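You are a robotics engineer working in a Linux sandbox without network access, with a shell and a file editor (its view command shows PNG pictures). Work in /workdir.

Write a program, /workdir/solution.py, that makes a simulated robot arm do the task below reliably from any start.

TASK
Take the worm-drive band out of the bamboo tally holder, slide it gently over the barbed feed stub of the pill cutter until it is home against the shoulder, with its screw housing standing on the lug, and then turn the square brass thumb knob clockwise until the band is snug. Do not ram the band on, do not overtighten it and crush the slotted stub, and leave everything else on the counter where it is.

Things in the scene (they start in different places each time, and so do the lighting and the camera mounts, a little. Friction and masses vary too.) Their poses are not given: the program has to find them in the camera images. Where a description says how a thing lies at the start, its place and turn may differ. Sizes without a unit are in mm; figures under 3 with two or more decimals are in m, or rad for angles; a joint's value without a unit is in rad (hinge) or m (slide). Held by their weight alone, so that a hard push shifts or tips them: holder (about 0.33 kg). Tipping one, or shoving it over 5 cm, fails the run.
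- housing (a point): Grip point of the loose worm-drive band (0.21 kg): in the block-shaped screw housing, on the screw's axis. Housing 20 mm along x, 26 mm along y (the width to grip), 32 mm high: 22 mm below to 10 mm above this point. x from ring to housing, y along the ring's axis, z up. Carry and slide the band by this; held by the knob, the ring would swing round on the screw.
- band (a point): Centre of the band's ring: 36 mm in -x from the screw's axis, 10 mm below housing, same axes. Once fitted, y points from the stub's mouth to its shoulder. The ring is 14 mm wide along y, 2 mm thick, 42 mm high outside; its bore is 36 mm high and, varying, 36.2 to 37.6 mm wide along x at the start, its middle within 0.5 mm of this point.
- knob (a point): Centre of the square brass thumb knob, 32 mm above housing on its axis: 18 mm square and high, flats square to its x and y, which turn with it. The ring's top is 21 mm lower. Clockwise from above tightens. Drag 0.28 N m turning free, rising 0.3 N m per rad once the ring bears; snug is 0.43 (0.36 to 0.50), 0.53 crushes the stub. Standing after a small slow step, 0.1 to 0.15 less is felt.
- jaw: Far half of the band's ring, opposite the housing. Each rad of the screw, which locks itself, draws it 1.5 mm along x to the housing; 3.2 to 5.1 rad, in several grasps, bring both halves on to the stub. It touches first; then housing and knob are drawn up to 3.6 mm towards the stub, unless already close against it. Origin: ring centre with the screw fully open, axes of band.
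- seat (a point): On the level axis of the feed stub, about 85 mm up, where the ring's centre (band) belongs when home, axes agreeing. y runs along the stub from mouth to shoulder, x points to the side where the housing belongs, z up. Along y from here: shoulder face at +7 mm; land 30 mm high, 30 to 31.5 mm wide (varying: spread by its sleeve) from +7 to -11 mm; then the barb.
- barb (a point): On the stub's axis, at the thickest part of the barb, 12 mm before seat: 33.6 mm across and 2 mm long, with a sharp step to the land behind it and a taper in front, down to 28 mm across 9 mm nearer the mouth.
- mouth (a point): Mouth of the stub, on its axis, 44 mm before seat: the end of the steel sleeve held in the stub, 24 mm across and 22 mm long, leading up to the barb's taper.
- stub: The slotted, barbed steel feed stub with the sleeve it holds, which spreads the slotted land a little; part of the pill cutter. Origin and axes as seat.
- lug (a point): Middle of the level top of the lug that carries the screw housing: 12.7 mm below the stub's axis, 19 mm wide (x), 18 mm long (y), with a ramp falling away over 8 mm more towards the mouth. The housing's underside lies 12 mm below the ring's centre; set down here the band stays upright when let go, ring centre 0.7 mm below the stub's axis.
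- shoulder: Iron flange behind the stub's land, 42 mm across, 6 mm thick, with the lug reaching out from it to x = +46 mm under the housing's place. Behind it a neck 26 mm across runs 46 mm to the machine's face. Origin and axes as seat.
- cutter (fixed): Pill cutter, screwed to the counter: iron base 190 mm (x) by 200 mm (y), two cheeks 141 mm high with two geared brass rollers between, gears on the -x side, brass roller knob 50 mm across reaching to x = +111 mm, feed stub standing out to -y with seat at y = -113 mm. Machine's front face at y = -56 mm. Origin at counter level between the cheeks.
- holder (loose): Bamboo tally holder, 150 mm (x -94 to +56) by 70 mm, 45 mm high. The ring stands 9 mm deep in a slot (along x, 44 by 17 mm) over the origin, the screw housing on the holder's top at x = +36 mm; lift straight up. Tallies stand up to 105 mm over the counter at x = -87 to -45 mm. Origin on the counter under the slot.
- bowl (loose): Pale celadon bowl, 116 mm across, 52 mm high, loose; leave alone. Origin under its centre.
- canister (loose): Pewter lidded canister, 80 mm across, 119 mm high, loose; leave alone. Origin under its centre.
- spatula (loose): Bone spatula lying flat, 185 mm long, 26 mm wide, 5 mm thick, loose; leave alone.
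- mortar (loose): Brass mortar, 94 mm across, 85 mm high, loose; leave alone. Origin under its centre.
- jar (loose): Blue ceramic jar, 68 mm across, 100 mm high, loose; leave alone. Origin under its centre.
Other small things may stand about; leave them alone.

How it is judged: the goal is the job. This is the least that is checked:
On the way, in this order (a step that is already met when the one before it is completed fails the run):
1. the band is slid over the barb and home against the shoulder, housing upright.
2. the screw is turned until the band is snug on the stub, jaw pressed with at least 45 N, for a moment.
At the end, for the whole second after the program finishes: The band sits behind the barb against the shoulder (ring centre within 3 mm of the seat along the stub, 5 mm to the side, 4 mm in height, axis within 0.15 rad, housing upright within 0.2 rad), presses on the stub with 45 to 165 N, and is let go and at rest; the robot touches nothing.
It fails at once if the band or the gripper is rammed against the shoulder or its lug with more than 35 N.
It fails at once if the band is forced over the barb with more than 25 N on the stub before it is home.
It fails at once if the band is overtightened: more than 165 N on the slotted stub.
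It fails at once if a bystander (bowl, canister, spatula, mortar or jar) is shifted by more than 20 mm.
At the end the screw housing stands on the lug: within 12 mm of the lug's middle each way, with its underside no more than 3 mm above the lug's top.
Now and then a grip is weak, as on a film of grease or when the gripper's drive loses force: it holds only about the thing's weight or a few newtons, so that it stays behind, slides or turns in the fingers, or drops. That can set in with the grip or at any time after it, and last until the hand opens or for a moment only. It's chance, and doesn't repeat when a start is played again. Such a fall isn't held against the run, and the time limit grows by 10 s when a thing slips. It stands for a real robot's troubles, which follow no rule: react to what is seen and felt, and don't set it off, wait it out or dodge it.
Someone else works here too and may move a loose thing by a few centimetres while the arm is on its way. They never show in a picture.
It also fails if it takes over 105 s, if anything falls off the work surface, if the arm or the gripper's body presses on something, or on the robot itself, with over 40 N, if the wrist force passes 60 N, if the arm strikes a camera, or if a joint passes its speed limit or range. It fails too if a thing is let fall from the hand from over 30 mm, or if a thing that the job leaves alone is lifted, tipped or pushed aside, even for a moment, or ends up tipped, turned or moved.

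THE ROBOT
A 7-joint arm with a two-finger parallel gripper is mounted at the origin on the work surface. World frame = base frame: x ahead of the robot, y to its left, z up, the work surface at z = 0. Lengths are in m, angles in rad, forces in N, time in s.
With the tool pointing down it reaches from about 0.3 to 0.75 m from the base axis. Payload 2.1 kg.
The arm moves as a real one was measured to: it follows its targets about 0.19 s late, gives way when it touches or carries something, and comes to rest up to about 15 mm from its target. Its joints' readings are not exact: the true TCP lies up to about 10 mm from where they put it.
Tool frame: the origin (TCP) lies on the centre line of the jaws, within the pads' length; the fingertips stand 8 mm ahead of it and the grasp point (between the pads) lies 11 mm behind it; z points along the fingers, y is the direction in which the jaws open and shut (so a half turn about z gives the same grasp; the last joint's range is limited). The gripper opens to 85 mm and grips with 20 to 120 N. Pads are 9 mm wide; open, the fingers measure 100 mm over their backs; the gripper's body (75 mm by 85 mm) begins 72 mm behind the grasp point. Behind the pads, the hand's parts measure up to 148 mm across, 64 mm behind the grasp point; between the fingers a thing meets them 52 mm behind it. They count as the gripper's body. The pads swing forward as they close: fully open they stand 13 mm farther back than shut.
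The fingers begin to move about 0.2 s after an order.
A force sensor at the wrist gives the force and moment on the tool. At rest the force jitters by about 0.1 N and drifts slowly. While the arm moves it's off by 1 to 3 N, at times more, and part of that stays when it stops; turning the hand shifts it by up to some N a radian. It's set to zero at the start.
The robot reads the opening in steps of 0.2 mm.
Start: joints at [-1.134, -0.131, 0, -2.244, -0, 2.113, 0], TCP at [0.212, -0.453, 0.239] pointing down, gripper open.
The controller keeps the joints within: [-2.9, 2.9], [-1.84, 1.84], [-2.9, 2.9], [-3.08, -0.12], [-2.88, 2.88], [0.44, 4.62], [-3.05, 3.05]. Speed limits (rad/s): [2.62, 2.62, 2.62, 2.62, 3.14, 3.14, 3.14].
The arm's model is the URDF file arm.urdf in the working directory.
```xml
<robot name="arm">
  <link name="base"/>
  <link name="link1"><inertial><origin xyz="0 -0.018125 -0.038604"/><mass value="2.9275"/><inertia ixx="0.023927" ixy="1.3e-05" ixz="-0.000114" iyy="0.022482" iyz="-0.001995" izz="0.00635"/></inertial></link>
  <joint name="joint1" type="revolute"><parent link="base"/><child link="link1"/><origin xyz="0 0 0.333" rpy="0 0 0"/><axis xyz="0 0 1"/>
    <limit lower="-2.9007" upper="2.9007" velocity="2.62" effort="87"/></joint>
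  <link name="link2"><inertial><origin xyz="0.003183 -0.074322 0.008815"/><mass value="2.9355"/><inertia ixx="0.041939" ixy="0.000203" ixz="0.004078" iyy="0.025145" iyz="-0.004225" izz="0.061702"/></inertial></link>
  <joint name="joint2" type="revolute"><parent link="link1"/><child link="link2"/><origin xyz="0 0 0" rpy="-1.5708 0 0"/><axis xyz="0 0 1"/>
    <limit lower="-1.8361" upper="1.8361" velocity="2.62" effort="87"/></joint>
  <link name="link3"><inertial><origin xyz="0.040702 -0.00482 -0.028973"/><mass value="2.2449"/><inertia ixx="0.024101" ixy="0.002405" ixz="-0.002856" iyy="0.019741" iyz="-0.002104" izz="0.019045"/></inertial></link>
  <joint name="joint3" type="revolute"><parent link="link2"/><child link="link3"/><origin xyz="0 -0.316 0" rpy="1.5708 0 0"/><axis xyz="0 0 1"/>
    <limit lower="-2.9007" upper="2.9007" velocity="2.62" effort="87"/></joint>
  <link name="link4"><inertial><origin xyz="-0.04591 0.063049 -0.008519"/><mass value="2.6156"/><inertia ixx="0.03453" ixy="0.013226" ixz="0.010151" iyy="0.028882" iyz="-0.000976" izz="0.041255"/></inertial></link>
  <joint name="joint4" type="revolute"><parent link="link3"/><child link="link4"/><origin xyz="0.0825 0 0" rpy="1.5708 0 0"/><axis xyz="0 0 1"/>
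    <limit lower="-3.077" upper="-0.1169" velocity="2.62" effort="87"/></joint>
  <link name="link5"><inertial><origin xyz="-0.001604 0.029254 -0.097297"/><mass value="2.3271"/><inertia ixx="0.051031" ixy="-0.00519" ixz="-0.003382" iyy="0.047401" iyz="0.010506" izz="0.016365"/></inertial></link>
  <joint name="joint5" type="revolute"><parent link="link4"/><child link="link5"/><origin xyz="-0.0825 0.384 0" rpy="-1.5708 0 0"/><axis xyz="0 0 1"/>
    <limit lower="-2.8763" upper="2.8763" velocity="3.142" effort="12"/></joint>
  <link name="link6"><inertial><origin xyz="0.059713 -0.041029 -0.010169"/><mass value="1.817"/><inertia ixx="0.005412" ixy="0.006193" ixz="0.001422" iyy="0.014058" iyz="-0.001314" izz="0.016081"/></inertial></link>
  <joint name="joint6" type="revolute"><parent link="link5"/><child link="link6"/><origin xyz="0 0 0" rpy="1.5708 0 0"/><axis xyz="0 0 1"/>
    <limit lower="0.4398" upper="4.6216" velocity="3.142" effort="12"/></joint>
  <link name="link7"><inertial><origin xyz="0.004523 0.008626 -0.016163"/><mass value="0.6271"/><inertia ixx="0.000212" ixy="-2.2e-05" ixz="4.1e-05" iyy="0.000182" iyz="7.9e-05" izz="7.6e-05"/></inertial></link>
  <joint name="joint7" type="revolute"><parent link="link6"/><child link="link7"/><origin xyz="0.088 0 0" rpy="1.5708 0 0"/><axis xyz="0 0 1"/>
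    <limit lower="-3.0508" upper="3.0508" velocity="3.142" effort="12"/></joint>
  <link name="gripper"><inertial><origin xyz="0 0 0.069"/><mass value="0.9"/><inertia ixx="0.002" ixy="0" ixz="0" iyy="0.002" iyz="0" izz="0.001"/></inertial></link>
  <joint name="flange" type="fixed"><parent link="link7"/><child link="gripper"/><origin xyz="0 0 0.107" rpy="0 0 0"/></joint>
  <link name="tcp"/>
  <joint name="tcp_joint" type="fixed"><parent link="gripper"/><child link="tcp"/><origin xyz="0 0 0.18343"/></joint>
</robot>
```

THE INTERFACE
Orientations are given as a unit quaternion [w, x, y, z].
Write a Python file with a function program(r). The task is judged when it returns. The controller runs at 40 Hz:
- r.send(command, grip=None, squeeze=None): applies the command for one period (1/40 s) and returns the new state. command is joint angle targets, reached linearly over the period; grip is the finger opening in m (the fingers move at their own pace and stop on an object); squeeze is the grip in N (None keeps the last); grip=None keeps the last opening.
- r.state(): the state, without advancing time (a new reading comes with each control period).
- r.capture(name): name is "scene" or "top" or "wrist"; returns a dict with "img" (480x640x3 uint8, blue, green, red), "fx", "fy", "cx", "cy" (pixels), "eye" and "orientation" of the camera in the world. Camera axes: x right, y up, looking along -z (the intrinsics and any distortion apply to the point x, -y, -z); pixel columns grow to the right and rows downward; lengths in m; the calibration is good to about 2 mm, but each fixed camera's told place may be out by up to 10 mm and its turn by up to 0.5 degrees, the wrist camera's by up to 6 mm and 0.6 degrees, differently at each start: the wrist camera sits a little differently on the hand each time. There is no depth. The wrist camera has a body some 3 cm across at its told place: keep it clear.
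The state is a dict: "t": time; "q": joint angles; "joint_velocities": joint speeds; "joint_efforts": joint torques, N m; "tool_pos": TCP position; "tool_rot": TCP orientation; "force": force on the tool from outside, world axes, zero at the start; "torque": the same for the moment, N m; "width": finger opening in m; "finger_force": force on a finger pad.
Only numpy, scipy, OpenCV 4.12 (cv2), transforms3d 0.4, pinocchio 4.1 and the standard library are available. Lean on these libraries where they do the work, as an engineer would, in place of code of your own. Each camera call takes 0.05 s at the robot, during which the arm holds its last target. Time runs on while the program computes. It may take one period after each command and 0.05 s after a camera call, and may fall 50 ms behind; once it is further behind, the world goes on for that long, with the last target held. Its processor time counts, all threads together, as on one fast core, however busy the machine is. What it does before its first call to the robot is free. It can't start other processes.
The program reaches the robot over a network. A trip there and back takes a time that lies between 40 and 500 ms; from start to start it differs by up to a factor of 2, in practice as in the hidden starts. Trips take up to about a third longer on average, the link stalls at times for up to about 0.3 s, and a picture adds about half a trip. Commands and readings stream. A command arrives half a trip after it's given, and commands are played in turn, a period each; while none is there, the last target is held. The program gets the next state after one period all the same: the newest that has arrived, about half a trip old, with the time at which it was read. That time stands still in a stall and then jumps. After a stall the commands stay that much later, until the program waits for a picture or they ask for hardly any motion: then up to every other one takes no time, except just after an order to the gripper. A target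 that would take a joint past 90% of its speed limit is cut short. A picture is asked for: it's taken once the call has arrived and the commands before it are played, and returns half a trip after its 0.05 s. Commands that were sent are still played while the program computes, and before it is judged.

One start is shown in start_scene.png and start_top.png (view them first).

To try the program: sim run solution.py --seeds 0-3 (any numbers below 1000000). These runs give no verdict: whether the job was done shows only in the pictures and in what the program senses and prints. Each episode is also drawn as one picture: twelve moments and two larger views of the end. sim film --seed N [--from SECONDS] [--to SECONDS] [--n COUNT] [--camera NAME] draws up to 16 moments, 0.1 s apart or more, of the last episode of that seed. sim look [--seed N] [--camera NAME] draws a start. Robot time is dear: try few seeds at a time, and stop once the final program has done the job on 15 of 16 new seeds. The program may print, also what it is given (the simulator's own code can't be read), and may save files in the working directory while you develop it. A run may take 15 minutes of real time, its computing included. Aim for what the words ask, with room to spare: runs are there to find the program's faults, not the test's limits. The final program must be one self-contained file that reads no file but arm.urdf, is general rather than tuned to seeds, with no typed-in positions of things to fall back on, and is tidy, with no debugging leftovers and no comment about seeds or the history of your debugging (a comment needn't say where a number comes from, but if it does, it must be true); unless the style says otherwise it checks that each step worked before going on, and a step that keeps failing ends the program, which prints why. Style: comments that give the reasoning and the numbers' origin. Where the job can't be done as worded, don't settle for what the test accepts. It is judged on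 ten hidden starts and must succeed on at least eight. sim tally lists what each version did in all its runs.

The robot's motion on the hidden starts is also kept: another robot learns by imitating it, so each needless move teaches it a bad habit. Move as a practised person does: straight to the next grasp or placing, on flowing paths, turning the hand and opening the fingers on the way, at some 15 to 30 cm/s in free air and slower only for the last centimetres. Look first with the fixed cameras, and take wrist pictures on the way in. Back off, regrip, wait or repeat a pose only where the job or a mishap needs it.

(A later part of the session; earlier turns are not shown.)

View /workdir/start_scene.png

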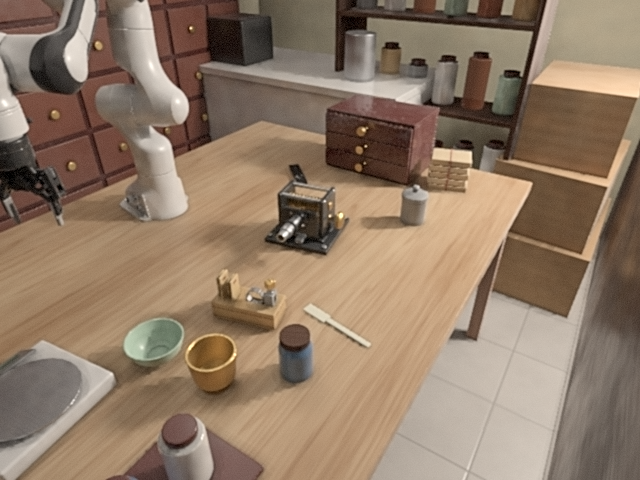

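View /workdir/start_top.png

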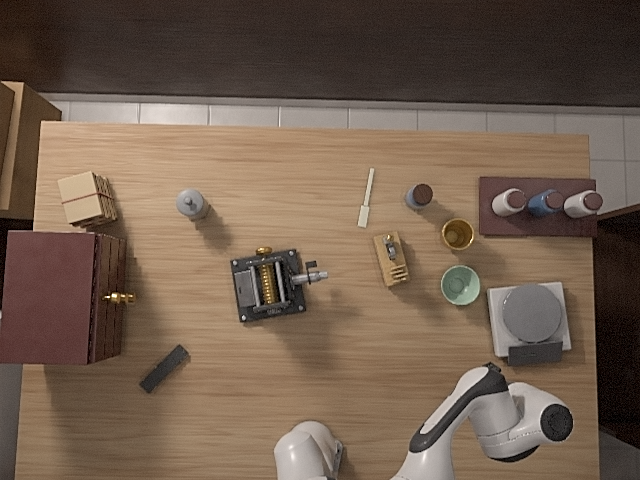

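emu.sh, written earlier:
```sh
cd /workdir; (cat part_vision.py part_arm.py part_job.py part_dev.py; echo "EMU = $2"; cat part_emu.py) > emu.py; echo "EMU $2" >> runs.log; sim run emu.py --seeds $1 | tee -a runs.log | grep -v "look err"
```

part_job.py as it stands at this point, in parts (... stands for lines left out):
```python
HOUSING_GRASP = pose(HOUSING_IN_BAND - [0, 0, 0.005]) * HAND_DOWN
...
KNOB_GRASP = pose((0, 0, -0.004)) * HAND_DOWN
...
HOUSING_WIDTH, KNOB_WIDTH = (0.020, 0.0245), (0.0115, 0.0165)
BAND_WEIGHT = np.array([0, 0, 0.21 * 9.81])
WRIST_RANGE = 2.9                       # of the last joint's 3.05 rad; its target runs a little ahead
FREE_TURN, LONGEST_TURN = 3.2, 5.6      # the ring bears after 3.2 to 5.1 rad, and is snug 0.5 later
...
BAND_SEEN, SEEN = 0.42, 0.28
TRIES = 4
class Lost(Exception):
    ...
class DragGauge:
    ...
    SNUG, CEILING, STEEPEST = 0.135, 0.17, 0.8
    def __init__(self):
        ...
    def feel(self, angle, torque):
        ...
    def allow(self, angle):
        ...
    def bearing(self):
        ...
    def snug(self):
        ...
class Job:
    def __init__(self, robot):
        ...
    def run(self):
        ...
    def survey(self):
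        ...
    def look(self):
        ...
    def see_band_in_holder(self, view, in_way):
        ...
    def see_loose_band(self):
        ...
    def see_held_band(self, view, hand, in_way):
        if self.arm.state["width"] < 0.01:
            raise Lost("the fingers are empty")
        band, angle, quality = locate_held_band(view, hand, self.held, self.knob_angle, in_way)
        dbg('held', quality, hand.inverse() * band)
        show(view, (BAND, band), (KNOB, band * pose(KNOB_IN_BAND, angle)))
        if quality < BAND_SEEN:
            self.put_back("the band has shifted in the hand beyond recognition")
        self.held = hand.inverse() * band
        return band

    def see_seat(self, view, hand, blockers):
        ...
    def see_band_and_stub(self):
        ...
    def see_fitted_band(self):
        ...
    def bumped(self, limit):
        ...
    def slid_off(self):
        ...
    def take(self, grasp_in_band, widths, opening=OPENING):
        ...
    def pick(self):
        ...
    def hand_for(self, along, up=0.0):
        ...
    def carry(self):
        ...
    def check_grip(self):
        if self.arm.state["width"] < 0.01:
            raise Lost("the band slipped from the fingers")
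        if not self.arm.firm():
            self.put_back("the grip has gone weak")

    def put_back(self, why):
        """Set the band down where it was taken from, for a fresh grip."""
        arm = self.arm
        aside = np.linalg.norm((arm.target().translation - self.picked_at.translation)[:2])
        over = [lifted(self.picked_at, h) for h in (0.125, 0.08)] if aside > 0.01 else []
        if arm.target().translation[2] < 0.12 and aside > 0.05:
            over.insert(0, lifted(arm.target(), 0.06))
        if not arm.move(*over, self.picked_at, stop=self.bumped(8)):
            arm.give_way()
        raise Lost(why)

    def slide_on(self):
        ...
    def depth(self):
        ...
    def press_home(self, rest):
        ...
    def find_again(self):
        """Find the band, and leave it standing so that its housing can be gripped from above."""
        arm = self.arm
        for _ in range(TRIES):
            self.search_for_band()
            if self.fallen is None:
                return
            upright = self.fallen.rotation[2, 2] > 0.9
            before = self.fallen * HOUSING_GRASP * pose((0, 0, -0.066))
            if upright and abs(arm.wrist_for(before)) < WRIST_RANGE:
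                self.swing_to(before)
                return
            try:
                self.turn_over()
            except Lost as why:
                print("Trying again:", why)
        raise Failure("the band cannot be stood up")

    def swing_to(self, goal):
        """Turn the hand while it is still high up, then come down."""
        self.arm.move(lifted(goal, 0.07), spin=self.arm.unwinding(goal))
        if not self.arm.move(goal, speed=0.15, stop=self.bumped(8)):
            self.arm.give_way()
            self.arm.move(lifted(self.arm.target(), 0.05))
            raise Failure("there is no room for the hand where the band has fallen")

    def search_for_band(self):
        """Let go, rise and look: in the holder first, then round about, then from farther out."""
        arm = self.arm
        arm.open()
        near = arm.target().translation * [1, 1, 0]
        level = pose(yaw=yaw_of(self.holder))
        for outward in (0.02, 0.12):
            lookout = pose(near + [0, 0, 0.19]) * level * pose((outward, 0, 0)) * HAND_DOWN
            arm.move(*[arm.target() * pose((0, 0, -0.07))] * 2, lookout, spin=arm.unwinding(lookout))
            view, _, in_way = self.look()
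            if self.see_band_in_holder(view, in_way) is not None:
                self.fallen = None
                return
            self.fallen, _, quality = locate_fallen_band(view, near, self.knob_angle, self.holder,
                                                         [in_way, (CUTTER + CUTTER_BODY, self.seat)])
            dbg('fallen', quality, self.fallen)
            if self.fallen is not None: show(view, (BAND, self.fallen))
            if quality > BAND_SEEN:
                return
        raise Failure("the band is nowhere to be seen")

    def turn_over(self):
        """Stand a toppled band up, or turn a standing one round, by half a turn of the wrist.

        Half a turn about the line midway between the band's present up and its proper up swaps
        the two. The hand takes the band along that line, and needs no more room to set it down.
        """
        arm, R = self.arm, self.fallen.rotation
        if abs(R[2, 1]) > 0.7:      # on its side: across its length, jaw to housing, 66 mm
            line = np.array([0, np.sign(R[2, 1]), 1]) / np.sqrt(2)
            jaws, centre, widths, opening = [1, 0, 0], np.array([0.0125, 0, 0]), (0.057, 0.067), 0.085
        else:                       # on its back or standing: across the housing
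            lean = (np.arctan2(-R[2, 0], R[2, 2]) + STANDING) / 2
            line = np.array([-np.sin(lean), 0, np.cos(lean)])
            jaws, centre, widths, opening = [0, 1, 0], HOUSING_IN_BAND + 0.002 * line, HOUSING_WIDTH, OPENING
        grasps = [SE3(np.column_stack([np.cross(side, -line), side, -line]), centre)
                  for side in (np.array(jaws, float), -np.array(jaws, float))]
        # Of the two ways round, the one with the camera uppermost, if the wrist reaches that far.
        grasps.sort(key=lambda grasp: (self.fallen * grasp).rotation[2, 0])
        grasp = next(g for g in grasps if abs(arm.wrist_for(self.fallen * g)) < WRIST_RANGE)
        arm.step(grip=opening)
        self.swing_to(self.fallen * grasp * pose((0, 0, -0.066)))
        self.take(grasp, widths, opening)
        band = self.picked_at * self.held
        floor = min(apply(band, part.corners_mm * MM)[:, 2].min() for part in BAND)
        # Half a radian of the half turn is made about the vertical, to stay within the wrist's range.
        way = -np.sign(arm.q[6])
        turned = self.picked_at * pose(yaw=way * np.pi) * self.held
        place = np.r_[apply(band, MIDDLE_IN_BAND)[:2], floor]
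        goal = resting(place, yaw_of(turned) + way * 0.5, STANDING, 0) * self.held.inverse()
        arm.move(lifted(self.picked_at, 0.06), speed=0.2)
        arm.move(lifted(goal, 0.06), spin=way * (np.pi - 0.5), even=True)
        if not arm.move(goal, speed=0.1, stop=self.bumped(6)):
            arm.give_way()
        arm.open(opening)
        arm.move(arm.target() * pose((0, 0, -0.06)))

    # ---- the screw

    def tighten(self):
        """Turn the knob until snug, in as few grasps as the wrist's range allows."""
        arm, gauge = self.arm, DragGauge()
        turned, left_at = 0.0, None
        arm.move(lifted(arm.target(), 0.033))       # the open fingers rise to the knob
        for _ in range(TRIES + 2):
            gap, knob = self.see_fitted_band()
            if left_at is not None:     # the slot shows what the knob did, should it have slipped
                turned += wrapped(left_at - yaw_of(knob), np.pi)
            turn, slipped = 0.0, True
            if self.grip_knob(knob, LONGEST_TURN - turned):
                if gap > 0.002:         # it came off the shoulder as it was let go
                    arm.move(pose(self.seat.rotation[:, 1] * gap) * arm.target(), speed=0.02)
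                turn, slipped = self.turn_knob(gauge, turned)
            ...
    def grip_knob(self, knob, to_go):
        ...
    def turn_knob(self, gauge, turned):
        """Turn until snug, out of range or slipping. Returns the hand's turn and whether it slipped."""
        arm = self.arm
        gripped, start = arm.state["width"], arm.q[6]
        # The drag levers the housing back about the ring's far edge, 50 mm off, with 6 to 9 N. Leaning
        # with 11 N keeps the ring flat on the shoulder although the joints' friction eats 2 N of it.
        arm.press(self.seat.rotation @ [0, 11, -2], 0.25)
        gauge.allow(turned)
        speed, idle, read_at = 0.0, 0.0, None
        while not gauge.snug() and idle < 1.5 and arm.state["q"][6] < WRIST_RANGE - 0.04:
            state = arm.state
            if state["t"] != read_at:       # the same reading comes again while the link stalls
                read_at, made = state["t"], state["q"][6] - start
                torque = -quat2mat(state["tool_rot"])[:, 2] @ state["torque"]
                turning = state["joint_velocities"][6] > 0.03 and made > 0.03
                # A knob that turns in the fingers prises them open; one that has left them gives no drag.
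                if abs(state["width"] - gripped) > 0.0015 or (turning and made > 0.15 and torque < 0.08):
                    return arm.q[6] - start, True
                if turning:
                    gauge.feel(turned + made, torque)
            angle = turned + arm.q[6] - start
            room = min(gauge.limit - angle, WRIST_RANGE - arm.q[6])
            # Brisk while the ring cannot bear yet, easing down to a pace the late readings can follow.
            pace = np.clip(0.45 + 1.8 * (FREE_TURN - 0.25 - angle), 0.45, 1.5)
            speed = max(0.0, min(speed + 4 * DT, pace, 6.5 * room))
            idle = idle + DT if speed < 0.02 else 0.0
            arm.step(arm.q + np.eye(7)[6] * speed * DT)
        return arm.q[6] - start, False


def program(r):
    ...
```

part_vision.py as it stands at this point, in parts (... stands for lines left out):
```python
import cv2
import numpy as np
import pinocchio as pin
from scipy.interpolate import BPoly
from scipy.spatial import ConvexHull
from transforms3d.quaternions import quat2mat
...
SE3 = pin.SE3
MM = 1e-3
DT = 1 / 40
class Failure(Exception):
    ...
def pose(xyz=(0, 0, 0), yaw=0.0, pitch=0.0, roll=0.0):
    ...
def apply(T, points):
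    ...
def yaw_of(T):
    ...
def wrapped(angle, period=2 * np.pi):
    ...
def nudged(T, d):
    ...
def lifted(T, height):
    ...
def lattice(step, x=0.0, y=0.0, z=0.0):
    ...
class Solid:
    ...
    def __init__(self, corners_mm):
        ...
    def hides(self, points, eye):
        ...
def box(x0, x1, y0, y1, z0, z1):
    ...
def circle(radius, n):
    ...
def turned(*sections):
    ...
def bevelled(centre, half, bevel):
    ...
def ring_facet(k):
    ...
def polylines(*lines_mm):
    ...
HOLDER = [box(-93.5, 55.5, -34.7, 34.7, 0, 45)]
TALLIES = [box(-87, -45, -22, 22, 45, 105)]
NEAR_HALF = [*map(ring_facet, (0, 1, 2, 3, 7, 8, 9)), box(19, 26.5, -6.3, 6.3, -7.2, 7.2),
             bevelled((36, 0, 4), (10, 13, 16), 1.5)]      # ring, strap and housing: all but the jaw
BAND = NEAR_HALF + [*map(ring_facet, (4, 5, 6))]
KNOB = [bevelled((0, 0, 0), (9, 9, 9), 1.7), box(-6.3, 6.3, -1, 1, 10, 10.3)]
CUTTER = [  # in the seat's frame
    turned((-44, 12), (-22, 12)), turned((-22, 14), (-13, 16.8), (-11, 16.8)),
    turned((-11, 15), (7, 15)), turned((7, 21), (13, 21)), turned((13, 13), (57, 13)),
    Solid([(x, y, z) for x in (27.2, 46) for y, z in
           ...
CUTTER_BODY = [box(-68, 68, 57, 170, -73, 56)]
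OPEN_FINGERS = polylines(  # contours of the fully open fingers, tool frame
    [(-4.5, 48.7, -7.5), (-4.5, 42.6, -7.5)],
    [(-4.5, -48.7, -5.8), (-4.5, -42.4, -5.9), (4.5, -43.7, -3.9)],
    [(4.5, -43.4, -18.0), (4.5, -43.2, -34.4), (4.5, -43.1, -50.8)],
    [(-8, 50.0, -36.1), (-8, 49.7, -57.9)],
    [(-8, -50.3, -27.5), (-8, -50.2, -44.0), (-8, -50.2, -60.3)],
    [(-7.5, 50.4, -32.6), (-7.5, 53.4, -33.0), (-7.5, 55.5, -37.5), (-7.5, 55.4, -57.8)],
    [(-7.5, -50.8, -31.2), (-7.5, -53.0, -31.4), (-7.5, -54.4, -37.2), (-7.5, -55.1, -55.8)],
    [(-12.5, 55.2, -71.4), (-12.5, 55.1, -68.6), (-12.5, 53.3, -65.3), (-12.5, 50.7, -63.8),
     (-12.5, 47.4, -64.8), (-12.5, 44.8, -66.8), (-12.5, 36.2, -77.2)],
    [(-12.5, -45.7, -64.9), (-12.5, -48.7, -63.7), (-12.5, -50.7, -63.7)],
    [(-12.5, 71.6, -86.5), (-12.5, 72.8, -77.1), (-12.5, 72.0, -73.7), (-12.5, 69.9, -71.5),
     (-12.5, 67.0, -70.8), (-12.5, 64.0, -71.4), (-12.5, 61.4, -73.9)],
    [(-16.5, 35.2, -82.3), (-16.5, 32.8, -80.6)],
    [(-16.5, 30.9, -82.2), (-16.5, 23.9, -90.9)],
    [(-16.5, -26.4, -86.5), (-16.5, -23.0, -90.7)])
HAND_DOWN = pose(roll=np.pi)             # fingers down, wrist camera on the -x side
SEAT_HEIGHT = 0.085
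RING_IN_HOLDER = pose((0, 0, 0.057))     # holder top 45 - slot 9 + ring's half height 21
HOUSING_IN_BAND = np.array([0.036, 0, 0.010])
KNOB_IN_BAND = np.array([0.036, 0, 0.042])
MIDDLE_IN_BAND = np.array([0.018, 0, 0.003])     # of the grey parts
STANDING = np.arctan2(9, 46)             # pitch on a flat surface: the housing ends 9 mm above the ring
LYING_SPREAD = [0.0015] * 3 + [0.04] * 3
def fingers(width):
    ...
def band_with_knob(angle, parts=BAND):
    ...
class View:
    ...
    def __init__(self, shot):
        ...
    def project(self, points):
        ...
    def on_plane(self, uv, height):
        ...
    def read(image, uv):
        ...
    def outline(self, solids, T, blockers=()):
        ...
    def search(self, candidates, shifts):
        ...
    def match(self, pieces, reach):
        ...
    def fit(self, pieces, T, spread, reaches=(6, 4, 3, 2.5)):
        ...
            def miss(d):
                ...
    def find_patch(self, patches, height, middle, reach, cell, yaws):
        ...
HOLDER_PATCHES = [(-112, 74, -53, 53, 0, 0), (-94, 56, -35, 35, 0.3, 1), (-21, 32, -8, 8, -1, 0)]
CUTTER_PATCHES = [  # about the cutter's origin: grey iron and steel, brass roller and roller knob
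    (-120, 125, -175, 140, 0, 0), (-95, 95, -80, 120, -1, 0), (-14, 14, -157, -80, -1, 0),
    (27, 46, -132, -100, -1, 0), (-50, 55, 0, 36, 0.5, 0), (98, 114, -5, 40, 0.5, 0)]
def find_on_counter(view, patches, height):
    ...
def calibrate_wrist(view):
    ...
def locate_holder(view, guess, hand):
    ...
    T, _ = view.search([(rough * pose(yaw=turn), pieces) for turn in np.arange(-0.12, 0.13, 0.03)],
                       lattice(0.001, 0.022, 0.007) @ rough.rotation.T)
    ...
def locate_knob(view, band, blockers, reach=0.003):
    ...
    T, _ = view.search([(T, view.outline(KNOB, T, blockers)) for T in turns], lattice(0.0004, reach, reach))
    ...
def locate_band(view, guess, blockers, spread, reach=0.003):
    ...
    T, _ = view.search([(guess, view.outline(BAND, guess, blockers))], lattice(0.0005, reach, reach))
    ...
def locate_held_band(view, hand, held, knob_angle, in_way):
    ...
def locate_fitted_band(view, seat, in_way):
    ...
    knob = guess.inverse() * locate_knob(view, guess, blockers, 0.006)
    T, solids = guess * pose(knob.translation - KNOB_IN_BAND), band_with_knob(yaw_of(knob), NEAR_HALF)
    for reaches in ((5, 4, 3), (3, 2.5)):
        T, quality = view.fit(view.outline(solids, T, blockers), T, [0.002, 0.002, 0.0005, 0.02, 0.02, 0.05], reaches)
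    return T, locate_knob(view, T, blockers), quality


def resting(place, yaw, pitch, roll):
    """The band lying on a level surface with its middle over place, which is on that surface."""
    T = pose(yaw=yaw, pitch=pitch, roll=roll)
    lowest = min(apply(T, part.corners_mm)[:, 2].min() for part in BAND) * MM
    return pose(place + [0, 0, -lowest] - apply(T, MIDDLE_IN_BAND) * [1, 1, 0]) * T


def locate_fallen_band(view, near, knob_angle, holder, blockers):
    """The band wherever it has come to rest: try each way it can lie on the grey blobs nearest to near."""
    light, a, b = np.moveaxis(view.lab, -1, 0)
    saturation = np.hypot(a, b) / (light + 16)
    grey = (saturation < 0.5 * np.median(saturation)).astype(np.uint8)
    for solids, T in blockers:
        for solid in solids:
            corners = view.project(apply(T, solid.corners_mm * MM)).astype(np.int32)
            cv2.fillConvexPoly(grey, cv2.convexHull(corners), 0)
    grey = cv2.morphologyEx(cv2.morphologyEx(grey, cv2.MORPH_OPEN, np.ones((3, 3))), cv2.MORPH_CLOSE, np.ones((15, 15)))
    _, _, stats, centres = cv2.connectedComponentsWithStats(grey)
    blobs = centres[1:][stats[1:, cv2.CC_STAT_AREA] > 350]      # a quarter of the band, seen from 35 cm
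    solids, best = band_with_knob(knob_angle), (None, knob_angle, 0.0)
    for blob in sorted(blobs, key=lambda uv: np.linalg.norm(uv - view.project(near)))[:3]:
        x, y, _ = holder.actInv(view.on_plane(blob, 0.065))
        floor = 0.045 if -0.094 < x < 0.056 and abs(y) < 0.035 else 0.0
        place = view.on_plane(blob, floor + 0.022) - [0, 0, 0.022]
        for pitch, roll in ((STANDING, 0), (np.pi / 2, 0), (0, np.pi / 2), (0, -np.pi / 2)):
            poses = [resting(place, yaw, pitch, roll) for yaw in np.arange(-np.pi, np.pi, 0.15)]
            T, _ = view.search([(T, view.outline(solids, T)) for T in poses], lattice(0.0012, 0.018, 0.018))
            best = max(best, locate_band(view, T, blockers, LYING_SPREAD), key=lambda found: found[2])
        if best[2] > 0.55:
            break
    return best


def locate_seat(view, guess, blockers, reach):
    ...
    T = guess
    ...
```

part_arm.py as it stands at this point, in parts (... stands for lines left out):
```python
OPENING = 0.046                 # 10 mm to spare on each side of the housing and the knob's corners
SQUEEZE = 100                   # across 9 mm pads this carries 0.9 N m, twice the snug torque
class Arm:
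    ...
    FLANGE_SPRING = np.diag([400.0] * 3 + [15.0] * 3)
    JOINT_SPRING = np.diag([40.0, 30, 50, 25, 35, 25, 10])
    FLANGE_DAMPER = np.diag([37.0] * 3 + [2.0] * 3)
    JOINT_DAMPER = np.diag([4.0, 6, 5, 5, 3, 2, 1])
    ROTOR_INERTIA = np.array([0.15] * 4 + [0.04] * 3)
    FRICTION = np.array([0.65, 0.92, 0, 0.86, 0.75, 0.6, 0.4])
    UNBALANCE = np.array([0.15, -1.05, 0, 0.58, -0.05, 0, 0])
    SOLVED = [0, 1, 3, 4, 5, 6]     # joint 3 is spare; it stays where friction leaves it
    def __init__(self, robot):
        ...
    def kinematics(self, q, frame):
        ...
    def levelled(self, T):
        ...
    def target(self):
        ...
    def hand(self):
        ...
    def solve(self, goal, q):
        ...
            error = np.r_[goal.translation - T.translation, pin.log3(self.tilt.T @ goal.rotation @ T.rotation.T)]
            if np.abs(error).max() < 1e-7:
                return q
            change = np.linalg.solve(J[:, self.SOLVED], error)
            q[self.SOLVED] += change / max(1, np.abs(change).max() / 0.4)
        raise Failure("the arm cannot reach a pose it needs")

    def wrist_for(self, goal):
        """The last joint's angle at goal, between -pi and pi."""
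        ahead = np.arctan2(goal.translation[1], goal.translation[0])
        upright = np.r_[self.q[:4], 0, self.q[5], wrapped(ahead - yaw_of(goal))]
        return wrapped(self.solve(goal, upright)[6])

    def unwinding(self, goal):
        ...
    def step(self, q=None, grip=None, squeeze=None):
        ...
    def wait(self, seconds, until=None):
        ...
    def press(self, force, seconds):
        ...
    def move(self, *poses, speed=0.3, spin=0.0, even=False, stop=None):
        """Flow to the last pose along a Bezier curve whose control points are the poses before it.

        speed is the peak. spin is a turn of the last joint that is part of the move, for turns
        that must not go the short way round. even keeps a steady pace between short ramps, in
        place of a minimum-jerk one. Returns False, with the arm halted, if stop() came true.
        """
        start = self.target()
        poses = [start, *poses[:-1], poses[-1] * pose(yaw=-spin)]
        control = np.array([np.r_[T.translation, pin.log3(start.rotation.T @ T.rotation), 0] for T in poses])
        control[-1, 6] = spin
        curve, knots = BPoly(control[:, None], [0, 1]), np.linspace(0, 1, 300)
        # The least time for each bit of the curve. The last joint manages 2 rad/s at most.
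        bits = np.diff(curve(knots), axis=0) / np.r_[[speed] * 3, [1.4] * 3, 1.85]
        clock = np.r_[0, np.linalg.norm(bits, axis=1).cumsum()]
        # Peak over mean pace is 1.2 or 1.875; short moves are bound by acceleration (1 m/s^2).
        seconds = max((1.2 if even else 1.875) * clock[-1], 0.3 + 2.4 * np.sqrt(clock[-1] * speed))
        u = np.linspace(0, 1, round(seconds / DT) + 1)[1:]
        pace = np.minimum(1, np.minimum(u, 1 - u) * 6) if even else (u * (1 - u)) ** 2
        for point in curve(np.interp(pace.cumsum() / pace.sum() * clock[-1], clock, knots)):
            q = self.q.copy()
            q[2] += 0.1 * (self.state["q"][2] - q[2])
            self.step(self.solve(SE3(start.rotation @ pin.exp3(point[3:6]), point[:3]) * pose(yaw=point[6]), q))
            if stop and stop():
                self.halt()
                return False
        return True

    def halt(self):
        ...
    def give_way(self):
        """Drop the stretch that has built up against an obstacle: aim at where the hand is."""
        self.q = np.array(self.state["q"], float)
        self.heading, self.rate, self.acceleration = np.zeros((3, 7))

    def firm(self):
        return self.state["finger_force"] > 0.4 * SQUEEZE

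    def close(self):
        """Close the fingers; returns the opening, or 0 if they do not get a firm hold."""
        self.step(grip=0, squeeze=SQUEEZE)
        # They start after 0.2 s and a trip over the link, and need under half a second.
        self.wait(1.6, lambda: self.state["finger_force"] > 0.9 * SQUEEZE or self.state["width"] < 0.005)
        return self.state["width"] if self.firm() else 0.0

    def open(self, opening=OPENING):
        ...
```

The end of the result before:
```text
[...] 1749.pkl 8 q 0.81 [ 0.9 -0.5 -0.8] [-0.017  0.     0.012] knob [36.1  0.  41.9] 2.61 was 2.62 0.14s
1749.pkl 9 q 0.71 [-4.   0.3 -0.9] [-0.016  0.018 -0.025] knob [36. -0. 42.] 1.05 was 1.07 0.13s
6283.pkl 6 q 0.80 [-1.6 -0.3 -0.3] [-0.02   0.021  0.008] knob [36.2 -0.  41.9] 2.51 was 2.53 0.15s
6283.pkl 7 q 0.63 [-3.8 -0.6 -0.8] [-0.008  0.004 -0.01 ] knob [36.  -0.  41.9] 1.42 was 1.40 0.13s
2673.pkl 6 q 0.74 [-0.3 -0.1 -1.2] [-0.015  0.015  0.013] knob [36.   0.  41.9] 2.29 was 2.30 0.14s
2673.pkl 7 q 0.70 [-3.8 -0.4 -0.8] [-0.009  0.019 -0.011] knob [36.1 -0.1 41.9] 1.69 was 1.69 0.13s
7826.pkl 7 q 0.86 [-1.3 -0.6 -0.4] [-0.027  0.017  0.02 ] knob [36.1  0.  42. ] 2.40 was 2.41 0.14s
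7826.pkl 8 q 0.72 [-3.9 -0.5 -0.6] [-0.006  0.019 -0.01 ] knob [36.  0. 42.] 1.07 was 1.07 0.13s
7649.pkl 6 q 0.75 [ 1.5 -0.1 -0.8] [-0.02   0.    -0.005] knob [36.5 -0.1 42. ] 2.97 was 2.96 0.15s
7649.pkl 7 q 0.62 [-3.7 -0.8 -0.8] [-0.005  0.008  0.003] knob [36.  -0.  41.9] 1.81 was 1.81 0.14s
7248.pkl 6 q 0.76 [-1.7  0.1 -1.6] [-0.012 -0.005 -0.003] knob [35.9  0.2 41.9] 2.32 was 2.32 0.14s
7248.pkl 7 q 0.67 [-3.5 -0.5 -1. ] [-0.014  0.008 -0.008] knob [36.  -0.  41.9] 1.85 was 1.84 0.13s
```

```bash
cd /workdir && python3 - <<'EOF'
s=open('part_job.py').read()
s=s.replace('''                    return arm.q[6] - start, True
''','''                    return (made + arm.q[6] - start) / 2, True      # somewhere between felt and sent
''')
s=s.replace("Returns the hand's turn and whether it slipped","Returns the turn made and whether it slipped")
open('part_job.py','w').write(s)
EOF
sh emu.sh 11 "dict(open=[(1,1.0,0.6,0.04)])"; sh emu.sh 12 "dict(open=[(1,0.55,0.6,0.04)])"
```

```text
seed 11: ran (19.74 s, 5.49 s of it while the program computed)
  peaks (forces smoothed over 0.04 s; joint_speed as a share of its limit): {'wrist_N': 6.13, 'joint_speed': 0.29}
  printed:
    0.0 survey 0.6275 0.8459 0.8212 <349.0 -248.0 0.0|0.000 0.000 -0.480> <504.6 -35.7 85.0|0.000 0.000 -0.200>
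    2.5 holder 0.5671 <360.2 -255.4 2.5|-0.003 -0.004 -0.469> band 0.5546 <-0.7 -0.1 56.9|0.000 0.004 0.005>
    3.7 holder 0.5698 <361.3 -253.9 1.5|-0.001 -0.003 -0.466> band 0.5841 <-0.9 0.4 56.4|-0.013 -0.002 -0.019>
    6.2 gripped 0.02212 [0.78 0.05 1.10] 101.4
    7.2 EMU open
    7.8 EMU end
    Trying again: the grip has gone weak
    11.4 holder 0.6578 <359.6 -255.7 2.2|0.000 -0.003 -0.471> band 0.2843 <-2.3 -1.6 57.0|0.034 -0.000 0.000>
    11.4 fallen 0.2792 <438.2 -462.5 20.6|-0.038 0.190 1.919>
    15.1 holder 0.7926 <357.8 -256.1 3.8|0.001 0.049 -0.473> band 0.1393 <0.2 4.2 57.0|0.018 -0.002 0.006>
    15.1 fallen 0.2327 <453.1 -516.8 45.4|1.536 1.548 -2.951>
    Stopped: the band is nowhere to be seen
    d/run_223269810.pkl
seed 11 drawn, picture: /workdir/pics/film_18_11.png
1 run
seed 12: ran (14.85 s, 2.4 s of it while the program computed)
  peaks (forces smoothed over 0.04 s; joint_speed as a share of its limit): {'wrist_N': 5.08, 'joint_speed': 0.26}
  printed:
    0.0 survey 0.6917 0.8389 0.7004 <522.0 -128.0 0.0|0.000 0.000 -0.120> <544.0 133.4 85.0|0.000 0.000 -0.160>
    3.3 holder 0.7332 <520.8 -146.6 2.9|-0.004 -0.001 -0.103> band 0.7211 <-0.6 -0.3 56.7|-0.016 -0.003 -0.007>
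    4.8 holder 0.7736 <520.8 -144.5 1.4|-0.004 0.000 -0.100> band 0.6764 <-0.7 -0.4 56.5|-0.018 -0.000 -0.005>
    6.9 gripped 0.02195 [0.63 0.48 1.04] 100.3
    7.4 EMU open
    8.0 EMU end
    Trying again: the grip has gone weak
    11.3 holder 0.8202 <520.6 -147.4 2.3|-0.003 -0.000 -0.104> band 0.2898 <-2.3 -2.1 57.0|0.008 -0.005 0.002>
    11.3 fallen 0.6427 <628.0 -17.2 44.8|-0.476 1.521 -0.830>
    Stopped: the arm cannot reach a pose it needs
    d/run_223294393.pkl
seed 12 drawn, picture: /workdir/pics/film_19_12.png
1 run
```

```bash
cd /workdir && sim film --seed 11 --from 6.8 --to 12 --n 8 --camera top; sim film --seed 12 --from 7 --to 12 --n 8 --camera scene
```

View /workdir/pics/film_18_11.png

View /workdir/pics/film_19_12.png

```text
picture: /workdir/pics/part_0_11.png
picture: /workdir/pics/part_1_12.png
```

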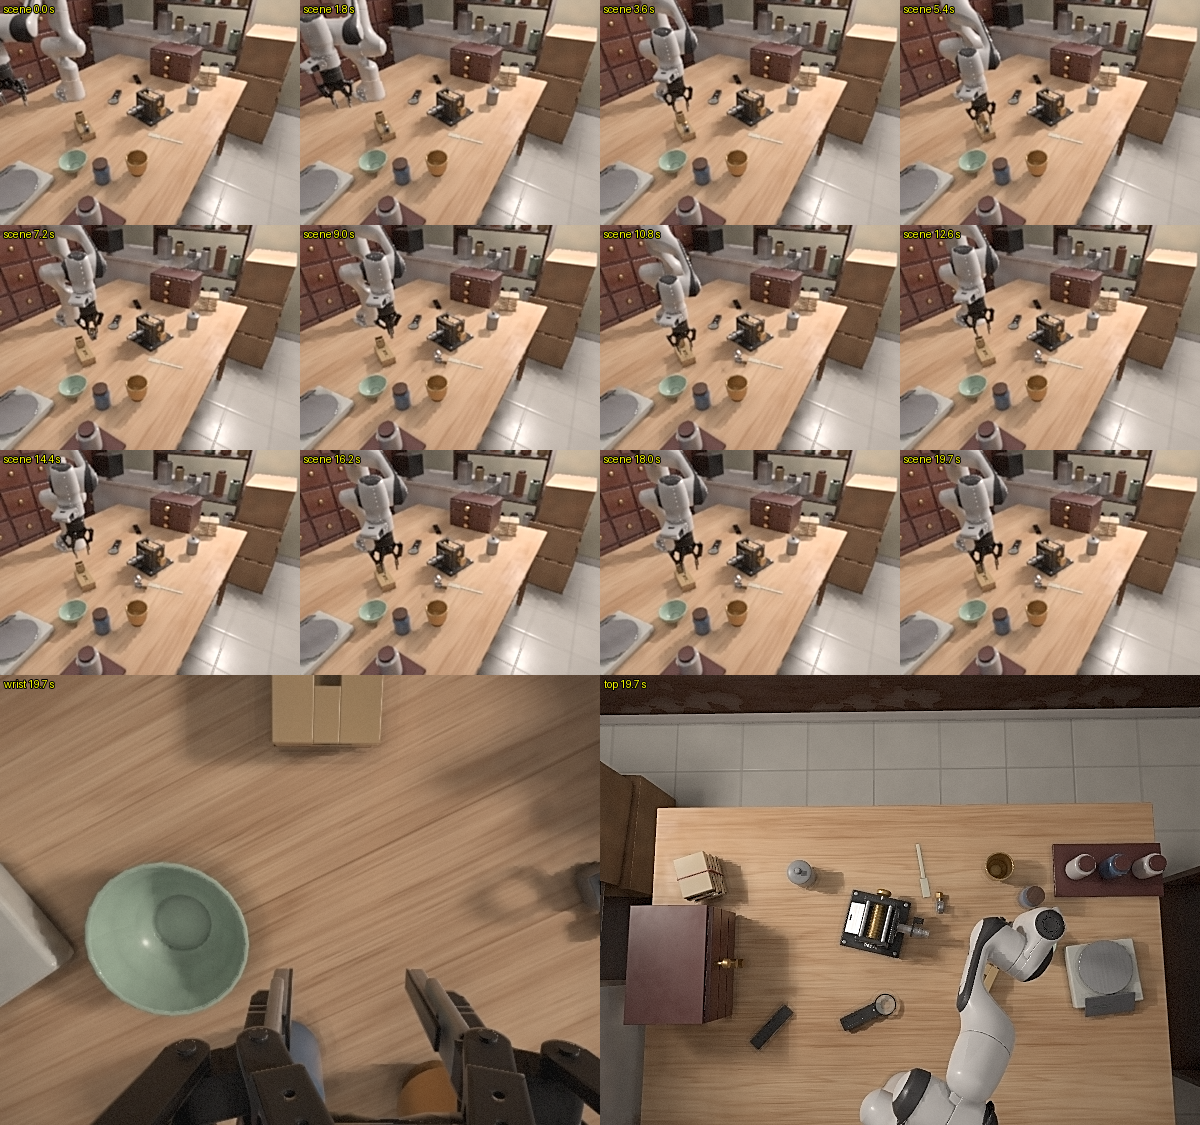

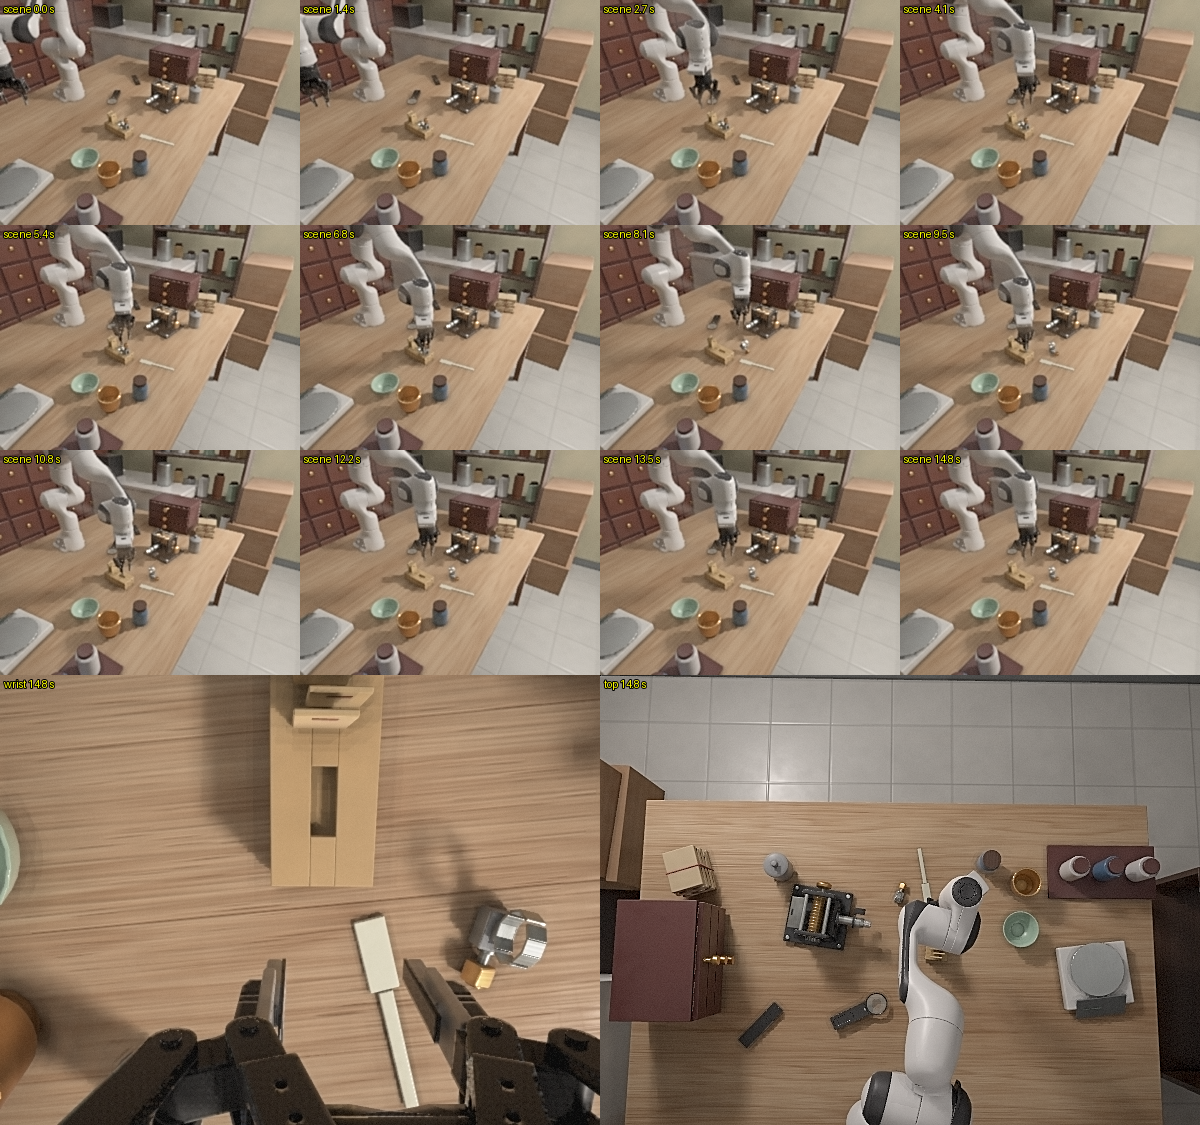

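```bash
cd /workdir && python3 - <<'EOF'
s=open('part_vision.py').read()
s=s.replace('''def resting(place, yaw, pitch, roll):
    """The band lying on a level surface with its middle over place, which is on that surface."""
    T = pose(yaw=yaw, pitch=pitch, roll=roll)
    lowest = min(apply(T, part.corners_mm)[:, 2].min() for part in BAND) * MM
    return pose(place + [0, 0, -lowest] - apply(T, MIDDLE_IN_BAND) * [1, 1, 0]) * T
''','''def footing(band):
    """The point under the band's middle, level with its lowest corner."""
    lowest = min(apply(band, part.corners_mm * MM)[:, 2].min() for part in BAND)
    return np.r_[apply(band, MIDDLE_IN_BAND)[:2], lowest]


def resting(place, band):
    """The band, turned as it is, set down at place."""
    return pose(place - footing(band)) * band
''')
s=s.replace("poses = [resting(place, yaw, pitch, roll) for","poses = [resting(place, pose((0, 0, 0), yaw, pitch, roll)) for")
open('part_vision.py','w').write(s)

s=open('part_arm.py').read()
a=s.index("    def wrist_for("); b=s.index("    def step(")
s=s[:a]+'''    def joints_for(self, goal):
        """The joints at goal with the elbow up and the last joint between -pi and pi."""
        ahead = np.arctan2(goal.translation[1], goal.translation[0])
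        q = self.solve(goal, np.array([ahead, 0.3, self.q[2], -2, 0, 2.3, wrapped(ahead - yaw_of(goal))]))
        return np.r_[q[:6], wrapped(q[6])]

    def reaches(self, goal):
        """Whether goal leaves each joint clear of its stops, and the elbow well bent."""
        try:
            q = self.joints_for(goal)
        except Failure:
            return False
        spare = np.minimum(q - self.model.lowerPositionLimit, self.model.upperPositionLimit - q)
        return spare.min() > 0.15 and q[3] < -0.9 and abs(q[4]) < 1.6

    def unwinding(self, goal):
        """The spin for a move to goal, if the turn is so large that the short way might be wrong."""
        spin = self.joints_for(goal)[6] - self.q[6]
        return spin if abs(spin) > 2 else 0.0

'''+s[b:]
s=s.replace('''            self.step(self.solve(SE3(start.rotation @ pin.exp3(point[3:6]), point[:3]) * pose(yaw=point[6]), q))
''','''            q = self.solve(SE3(start.rotation @ pin.exp3(point[3:6]), point[:3]) * pose(yaw=point[6]), q)
            # Near a straight wrist the joints would race; there the step is split to keep to 2 rad/s.
            for part in np.linspace(self.q, q, 2 + int(np.abs(q - self.q).max() / (2 * DT)))[1:]:
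                self.step(part)
''')
open('part_arm.py','w').write(s)

s=open('part_job.py').read()
s=s.replace('''        if not arm.move(*over, self.picked_at, stop=self.bumped(8)):
            arm.give_way()
''','''        bumped = self.bumped(8)
        if not arm.move(*over, self.picked_at, stop=lambda: bumped() or arm.empty()) and bumped():
            arm.give_way()
''')
s=s.replace('self.arm.state["width"] < 0.01','self.arm.empty()').replace('arm.state["width"] < 0.01','arm.empty()')
s=s.replace("if upright and abs(arm.wrist_for(before)) < WRIST_RANGE:","if upright and arm.reaches(before):")
a=s.index("    def search_for_band("); b=s.index("    # ---- the screw")
s=s[:a]+'''    def search_for_band(self):
        """Let go, rise and look: from here, from farther out, then from between holder and stub."""
        arm = self.arm
        arm.open()
        here, between = arm.target().translation, (self.holder.translation + self.seat.translation) / 2
        rise = [arm.target() * pose((0, 0, -0.07))] * 2
        for (x, y, _), outward in ((here, 0.04), (here, 0.15), (between, 0.05), (between, 0.18)):
            # The fingers hide what lies beyond them, so the hand goes past the place.
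            reach, ahead = min(np.hypot(x, y) + outward, 0.7), np.arctan2(y, x)
            lookout = pose(yaw=ahead) * pose((reach, 0, 0.19)) * HAND_DOWN
            arm.move(*rise, lookout, spin=arm.unwinding(lookout))
            rise = []
            view, _, in_way = self.look()
            if self.see_band_in_holder(view, in_way) is not None:
                self.fallen = None
                return
            self.fallen, _, quality = locate_fallen_band(view, np.array([x, y, 0]), self.knob_angle, self.holder,
                                                         [in_way, (CUTTER + CUTTER_BODY, self.seat)])
            dbg('fallen', quality, self.fallen)
            if self.fallen is not None: show(view, (BAND, self.fallen))
            if quality > BAND_SEEN:
                return
        raise Failure("the band is nowhere to be seen")

    def turning_grasp(self):
        """A grasp in the band's frame for turn_over, the widths it should read, and the opening for it.

        Half a turn about the line midway between the band's present up and its proper up swaps the
        two, so the hand takes the band along that line. If it cannot lean that way, it takes the band
        from straight above: the half turn then leaves it lying the other way round.
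        """
        up = self.fallen.rotation[2]
        for line in (up + pose(pitch=STANDING).rotation[2], up):
            if abs(up[1]) > 0.7:        # on its side: across its length, jaw to housing, 66 mm
                jaws, centre, widths, opening = np.eye(3)[0], np.array([0.0125, 0, 0]), (0.057, 0.067), 0.085
            else:
                jaws, centre, widths, opening = np.eye(3)[1], HOUSING_IN_BAND, HOUSING_WIDTH, OPENING
            line = line - jaws * (line @ jaws)
            line /= np.linalg.norm(line)
            grasps = [SE3(np.column_stack([np.cross(line, side), side, -line]), centre + 0.003 * line)
                      for side in (jaws, -jaws)]
            # Of the two ways round, the one with the camera uppermost comes first.
            for grasp in sorted(grasps, key=lambda grasp: (self.fallen * grasp).rotation[2, 0]):
                hand = self.fallen * grasp
                behind = self.seat.actInv(hand.act(np.array([0, 0, -0.12])))    # the gripper's body
                clear = behind[1] < -0.03 or abs(behind[0]) > 0.18              # of the cutter
                if clear and all(map(self.arm.reaches, (hand, lifted(hand * pose((0, 0, -0.066)), 0.07)))):
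                    return grasp, widths, opening
        raise Failure("the band has fallen where the hand cannot take it")

    def turn_over(self):
        """Stand a toppled band up, or turn it round, by half a turn of the wrist."""
        arm = self.arm
        grasp, widths, opening = self.turning_grasp()
        arm.step(grip=opening)
        self.swing_to(self.fallen * grasp * pose((0, 0, -0.066)))
        self.take(grasp, widths, opening)
        # Half a radian is taken back about the vertical, to stay within the wrist's range.
        way = -np.sign(arm.q[6])
        turned = pose(yaw=way * 0.5) * self.picked_at * pose(yaw=way * np.pi) * self.held
        goal = resting(footing(self.picked_at * self.held), turned) * self.held.inverse()
        arm.move(lifted(self.picked_at, 0.06), speed=0.2)
        arm.move(lifted(goal, 0.06), spin=way * (np.pi - 0.5), even=True)
        if not arm.move(goal, speed=0.1, stop=self.bumped(6)):
            arm.give_way()
        arm.open(opening)

'''+s[b:]
open('part_job.py','w').write(s)
s=open('part_arm.py').read()
s=s.replace('''    def close(self):''','''    def empty(self):
        return self.state["width"] < 0.01       # less than any part of the band

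    def close(self):''').replace('or self.state["width"] < 0.005)','or self.empty())')
open('part_arm.py','w').write(s)
EOF
cat > t5.py <<'EOF'
exec(open('part_vision.py').read()+open('part_arm.py').read()+open('part_job.py').read())
dbg=show=lambda *a:None
class R:
    def __init__(s): s.q=np.array([0,0.3,0,-2,0,2.3,0.]); s.log=[]; s.w=.046
    def state(s): return dict(q=s.q,width=s.w,force=np.zeros(3),finger_force=100)
    def send(s,c,grip=None,squeeze=None):
        s.q=J.arm.q.copy(); s.log.append(s.q)
        if grip is not None: s.w=grip if grip else s.grip
        return s.state()
rng=np.random.default_rng(0); res=[]
for k in range(90):
    r=R(); J=Job(r); J.seat=pose((.55,.15,.085)); J.holder=pose((.5,-.15,0))
    pr=[(STANDING,0),(np.pi/2,0),(0,np.pi/2),(0,-np.pi/2)][k%4]
    W=dict(b=resting(np.array([rng.uniform(.42,.68),rng.uniform(-.15,.03),0]),pose((0,0,0),rng.uniform(-3.14,3.14),*pr)),n=0)
    b0=W['b']
    def search():
        if J.held is not None: W['b']=J.arm.target()*J.held; J.held=None
        x,y,_=J.arm.target().translation; lk=pose(yaw=np.arctan2(y,x))*pose((min(np.hypot(x,y)+.04,.7),0,.19))*HAND_DOWN
        J.arm.move(*[J.arm.target()*pose((0,0,-.07))]*2,lk,spin=J.arm.unwinding(lk)); J.fallen=W['b']; W['n']+=1
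        r.grip=.062 if abs(J.fallen.rotation[2,1])>.7 else .022
    J.search_for_band=search; J.see_loose_band=lambda:J.fallen
    try:
        J.find_again(); r.grip=.022; J.pick(); J.see_band_and_stub=lambda:None; J.carry(); out='ok'
    except Failure as e: out=str(e)
    q=np.array(r.log); sp=np.minimum(q-J.arm.model.lowerPositionLimit,J.arm.model.upperPositionLimit-q).min()
    res.append(out=='ok' and sp>0.03)
    if not res[-1] or k<12: print(k%4,b0.translation.round(2),W['n'],out,'t %.1f'%(len(q)*DT),'spare %.2f'%sp,'vmax',(np.abs(np.diff(q,axis=0)).max(0)/DT).round(1),'up %.2f'%W['b'].rotation[2,2])
print(np.mean(res))
EOF
python3 t5.py
```

```text
0 [ 0.6  -0.1   0.02] 1 ok t 9.2 spare 0.51 vmax [0.2 0.4 0.  0.7 0.2 0.5 1.7] up 0.98
1 [ 0.43 -0.01  0.05] 3 ok t 30.1 spare 0.41 vmax [0.4 0.6 0.  1.  0.5 0.7 1.9] up 0.98
2 [ 0.56 -0.02  0.01] 3 ok t 28.1 spare 0.52 vmax [0.4 0.5 0.  0.7 0.5 0.5 2. ] up 0.98
3 [0.68 0.   0.01] 2 ok t 18.0 spare 0.76 vmax [0.3 0.7 0.  0.8 0.7 0.5 2. ] up 1.00
0 [ 0.64 -0.16  0.02] 1 ok t 8.1 spare 1.04 vmax [0.2 0.4 0.  0.7 0.2 0.5 1.3] up 0.98
1 [0.46 0.   0.05] 2 ok t 21.3 spare 0.26 vmax [0.1 0.5 0.  0.7 0.4 0.9 1.9] up 0.98
2 [ 0.52 -0.07  0.01] 2 ok t 20.2 spare 0.40 vmax [0.4 0.5 0.  0.7 0.9 0.7 2. ] up 1.00
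3 [ 0.44 -0.05  0.01] 3 ok t 28.2 spare 0.16 vmax [0.2 1.1 0.  1.3 0.2 1.3 1.9] up 1.00
0 [ 0.6  -0.08  0.02] 2 ok t 16.4 spare 0.51 vmax [0.3 0.5 0.  0.7 0.3 0.5 1.8] up 0.98
1 [ 0.67 -0.03  0.05] 4 the band cannot be stood up t 38.3 spare 0.88 vmax [0.  0.4 0.  0.7 0.  0.5 1.8] up 0.00
2 [ 0.61 -0.07  0.01] 4 ok t 38.0 spare 0.37 vmax [0.4 0.6 0.  0.8 0.5 0.8 1.9] up 0.98
3 [ 0.6  -0.04  0.01] 3 ok t 31.6 spare 0.48 vmax [0.2 0.4 0.  0.7 1.2 0.5 2. ] up 1.00
3 [ 0.64 -0.12  0.01] 4 the band cannot be stood up t 38.8 spare 0.53 vmax [0.1 0.4 0.  0.7 0.  0.6 1.8] up -0.00
2 [ 0.66 -0.09  0.01] 4 the band cannot be stood up t 39.7 spare 0.55 vmax [0.2 0.4 0.  0.7 0.  0.5 1.8] up -0.00
3 [ 0.56 -0.07  0.01] 4 the band cannot be stood up t 39.0 spare 0.24 vmax [0.1 0.4 0.  0.7 0.  0.6 1.8] up 0.00
2 [0.63 0.03 0.01] 2 ok t 22.3 spare -0.08 vmax [0.3 0.6 0.  1.4 1.9 2.  2. ] up 1.00
2 [ 0.67 -0.1   0.01] 4 the band cannot be stood up t 39.3 spare 1.03 vmax [0.2 0.4 0.  0.7 0.  0.5 1.8] up -0.00
2 [ 0.65 -0.09  0.01] 4 the band cannot be stood up t 38.1 spare 1.03 vmax [0.1 0.4 0.  0.7 0.  0.5 1.8] up 0.00
2 [ 0.64 -0.02  0.01] 3 ok t 31.6 spare -0.21 vmax [0.3 0.7 0.  1.6 1.9 2.  2. ] up 1.00
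3 [ 0.67 -0.    0.01] 2 ok t 23.1 spare -0.17 vmax [0.3 0.5 0.  1.3 2.  2.  1.9] up 1.00
2 [ 0.67 -0.03  0.01] 4 the band cannot be stood up t 39.3 spare 0.92 vmax [0.1 0.4 0.  0.7 0.  0.5 1.8] up 0.00
2 [ 0.61 -0.03  0.01] 4 the band cannot be stood up t 39.0 spare 0.24 vmax [0.  0.4 0.  0.7 0.  0.6 1.8] up 0.00
0.8777777777777778
```

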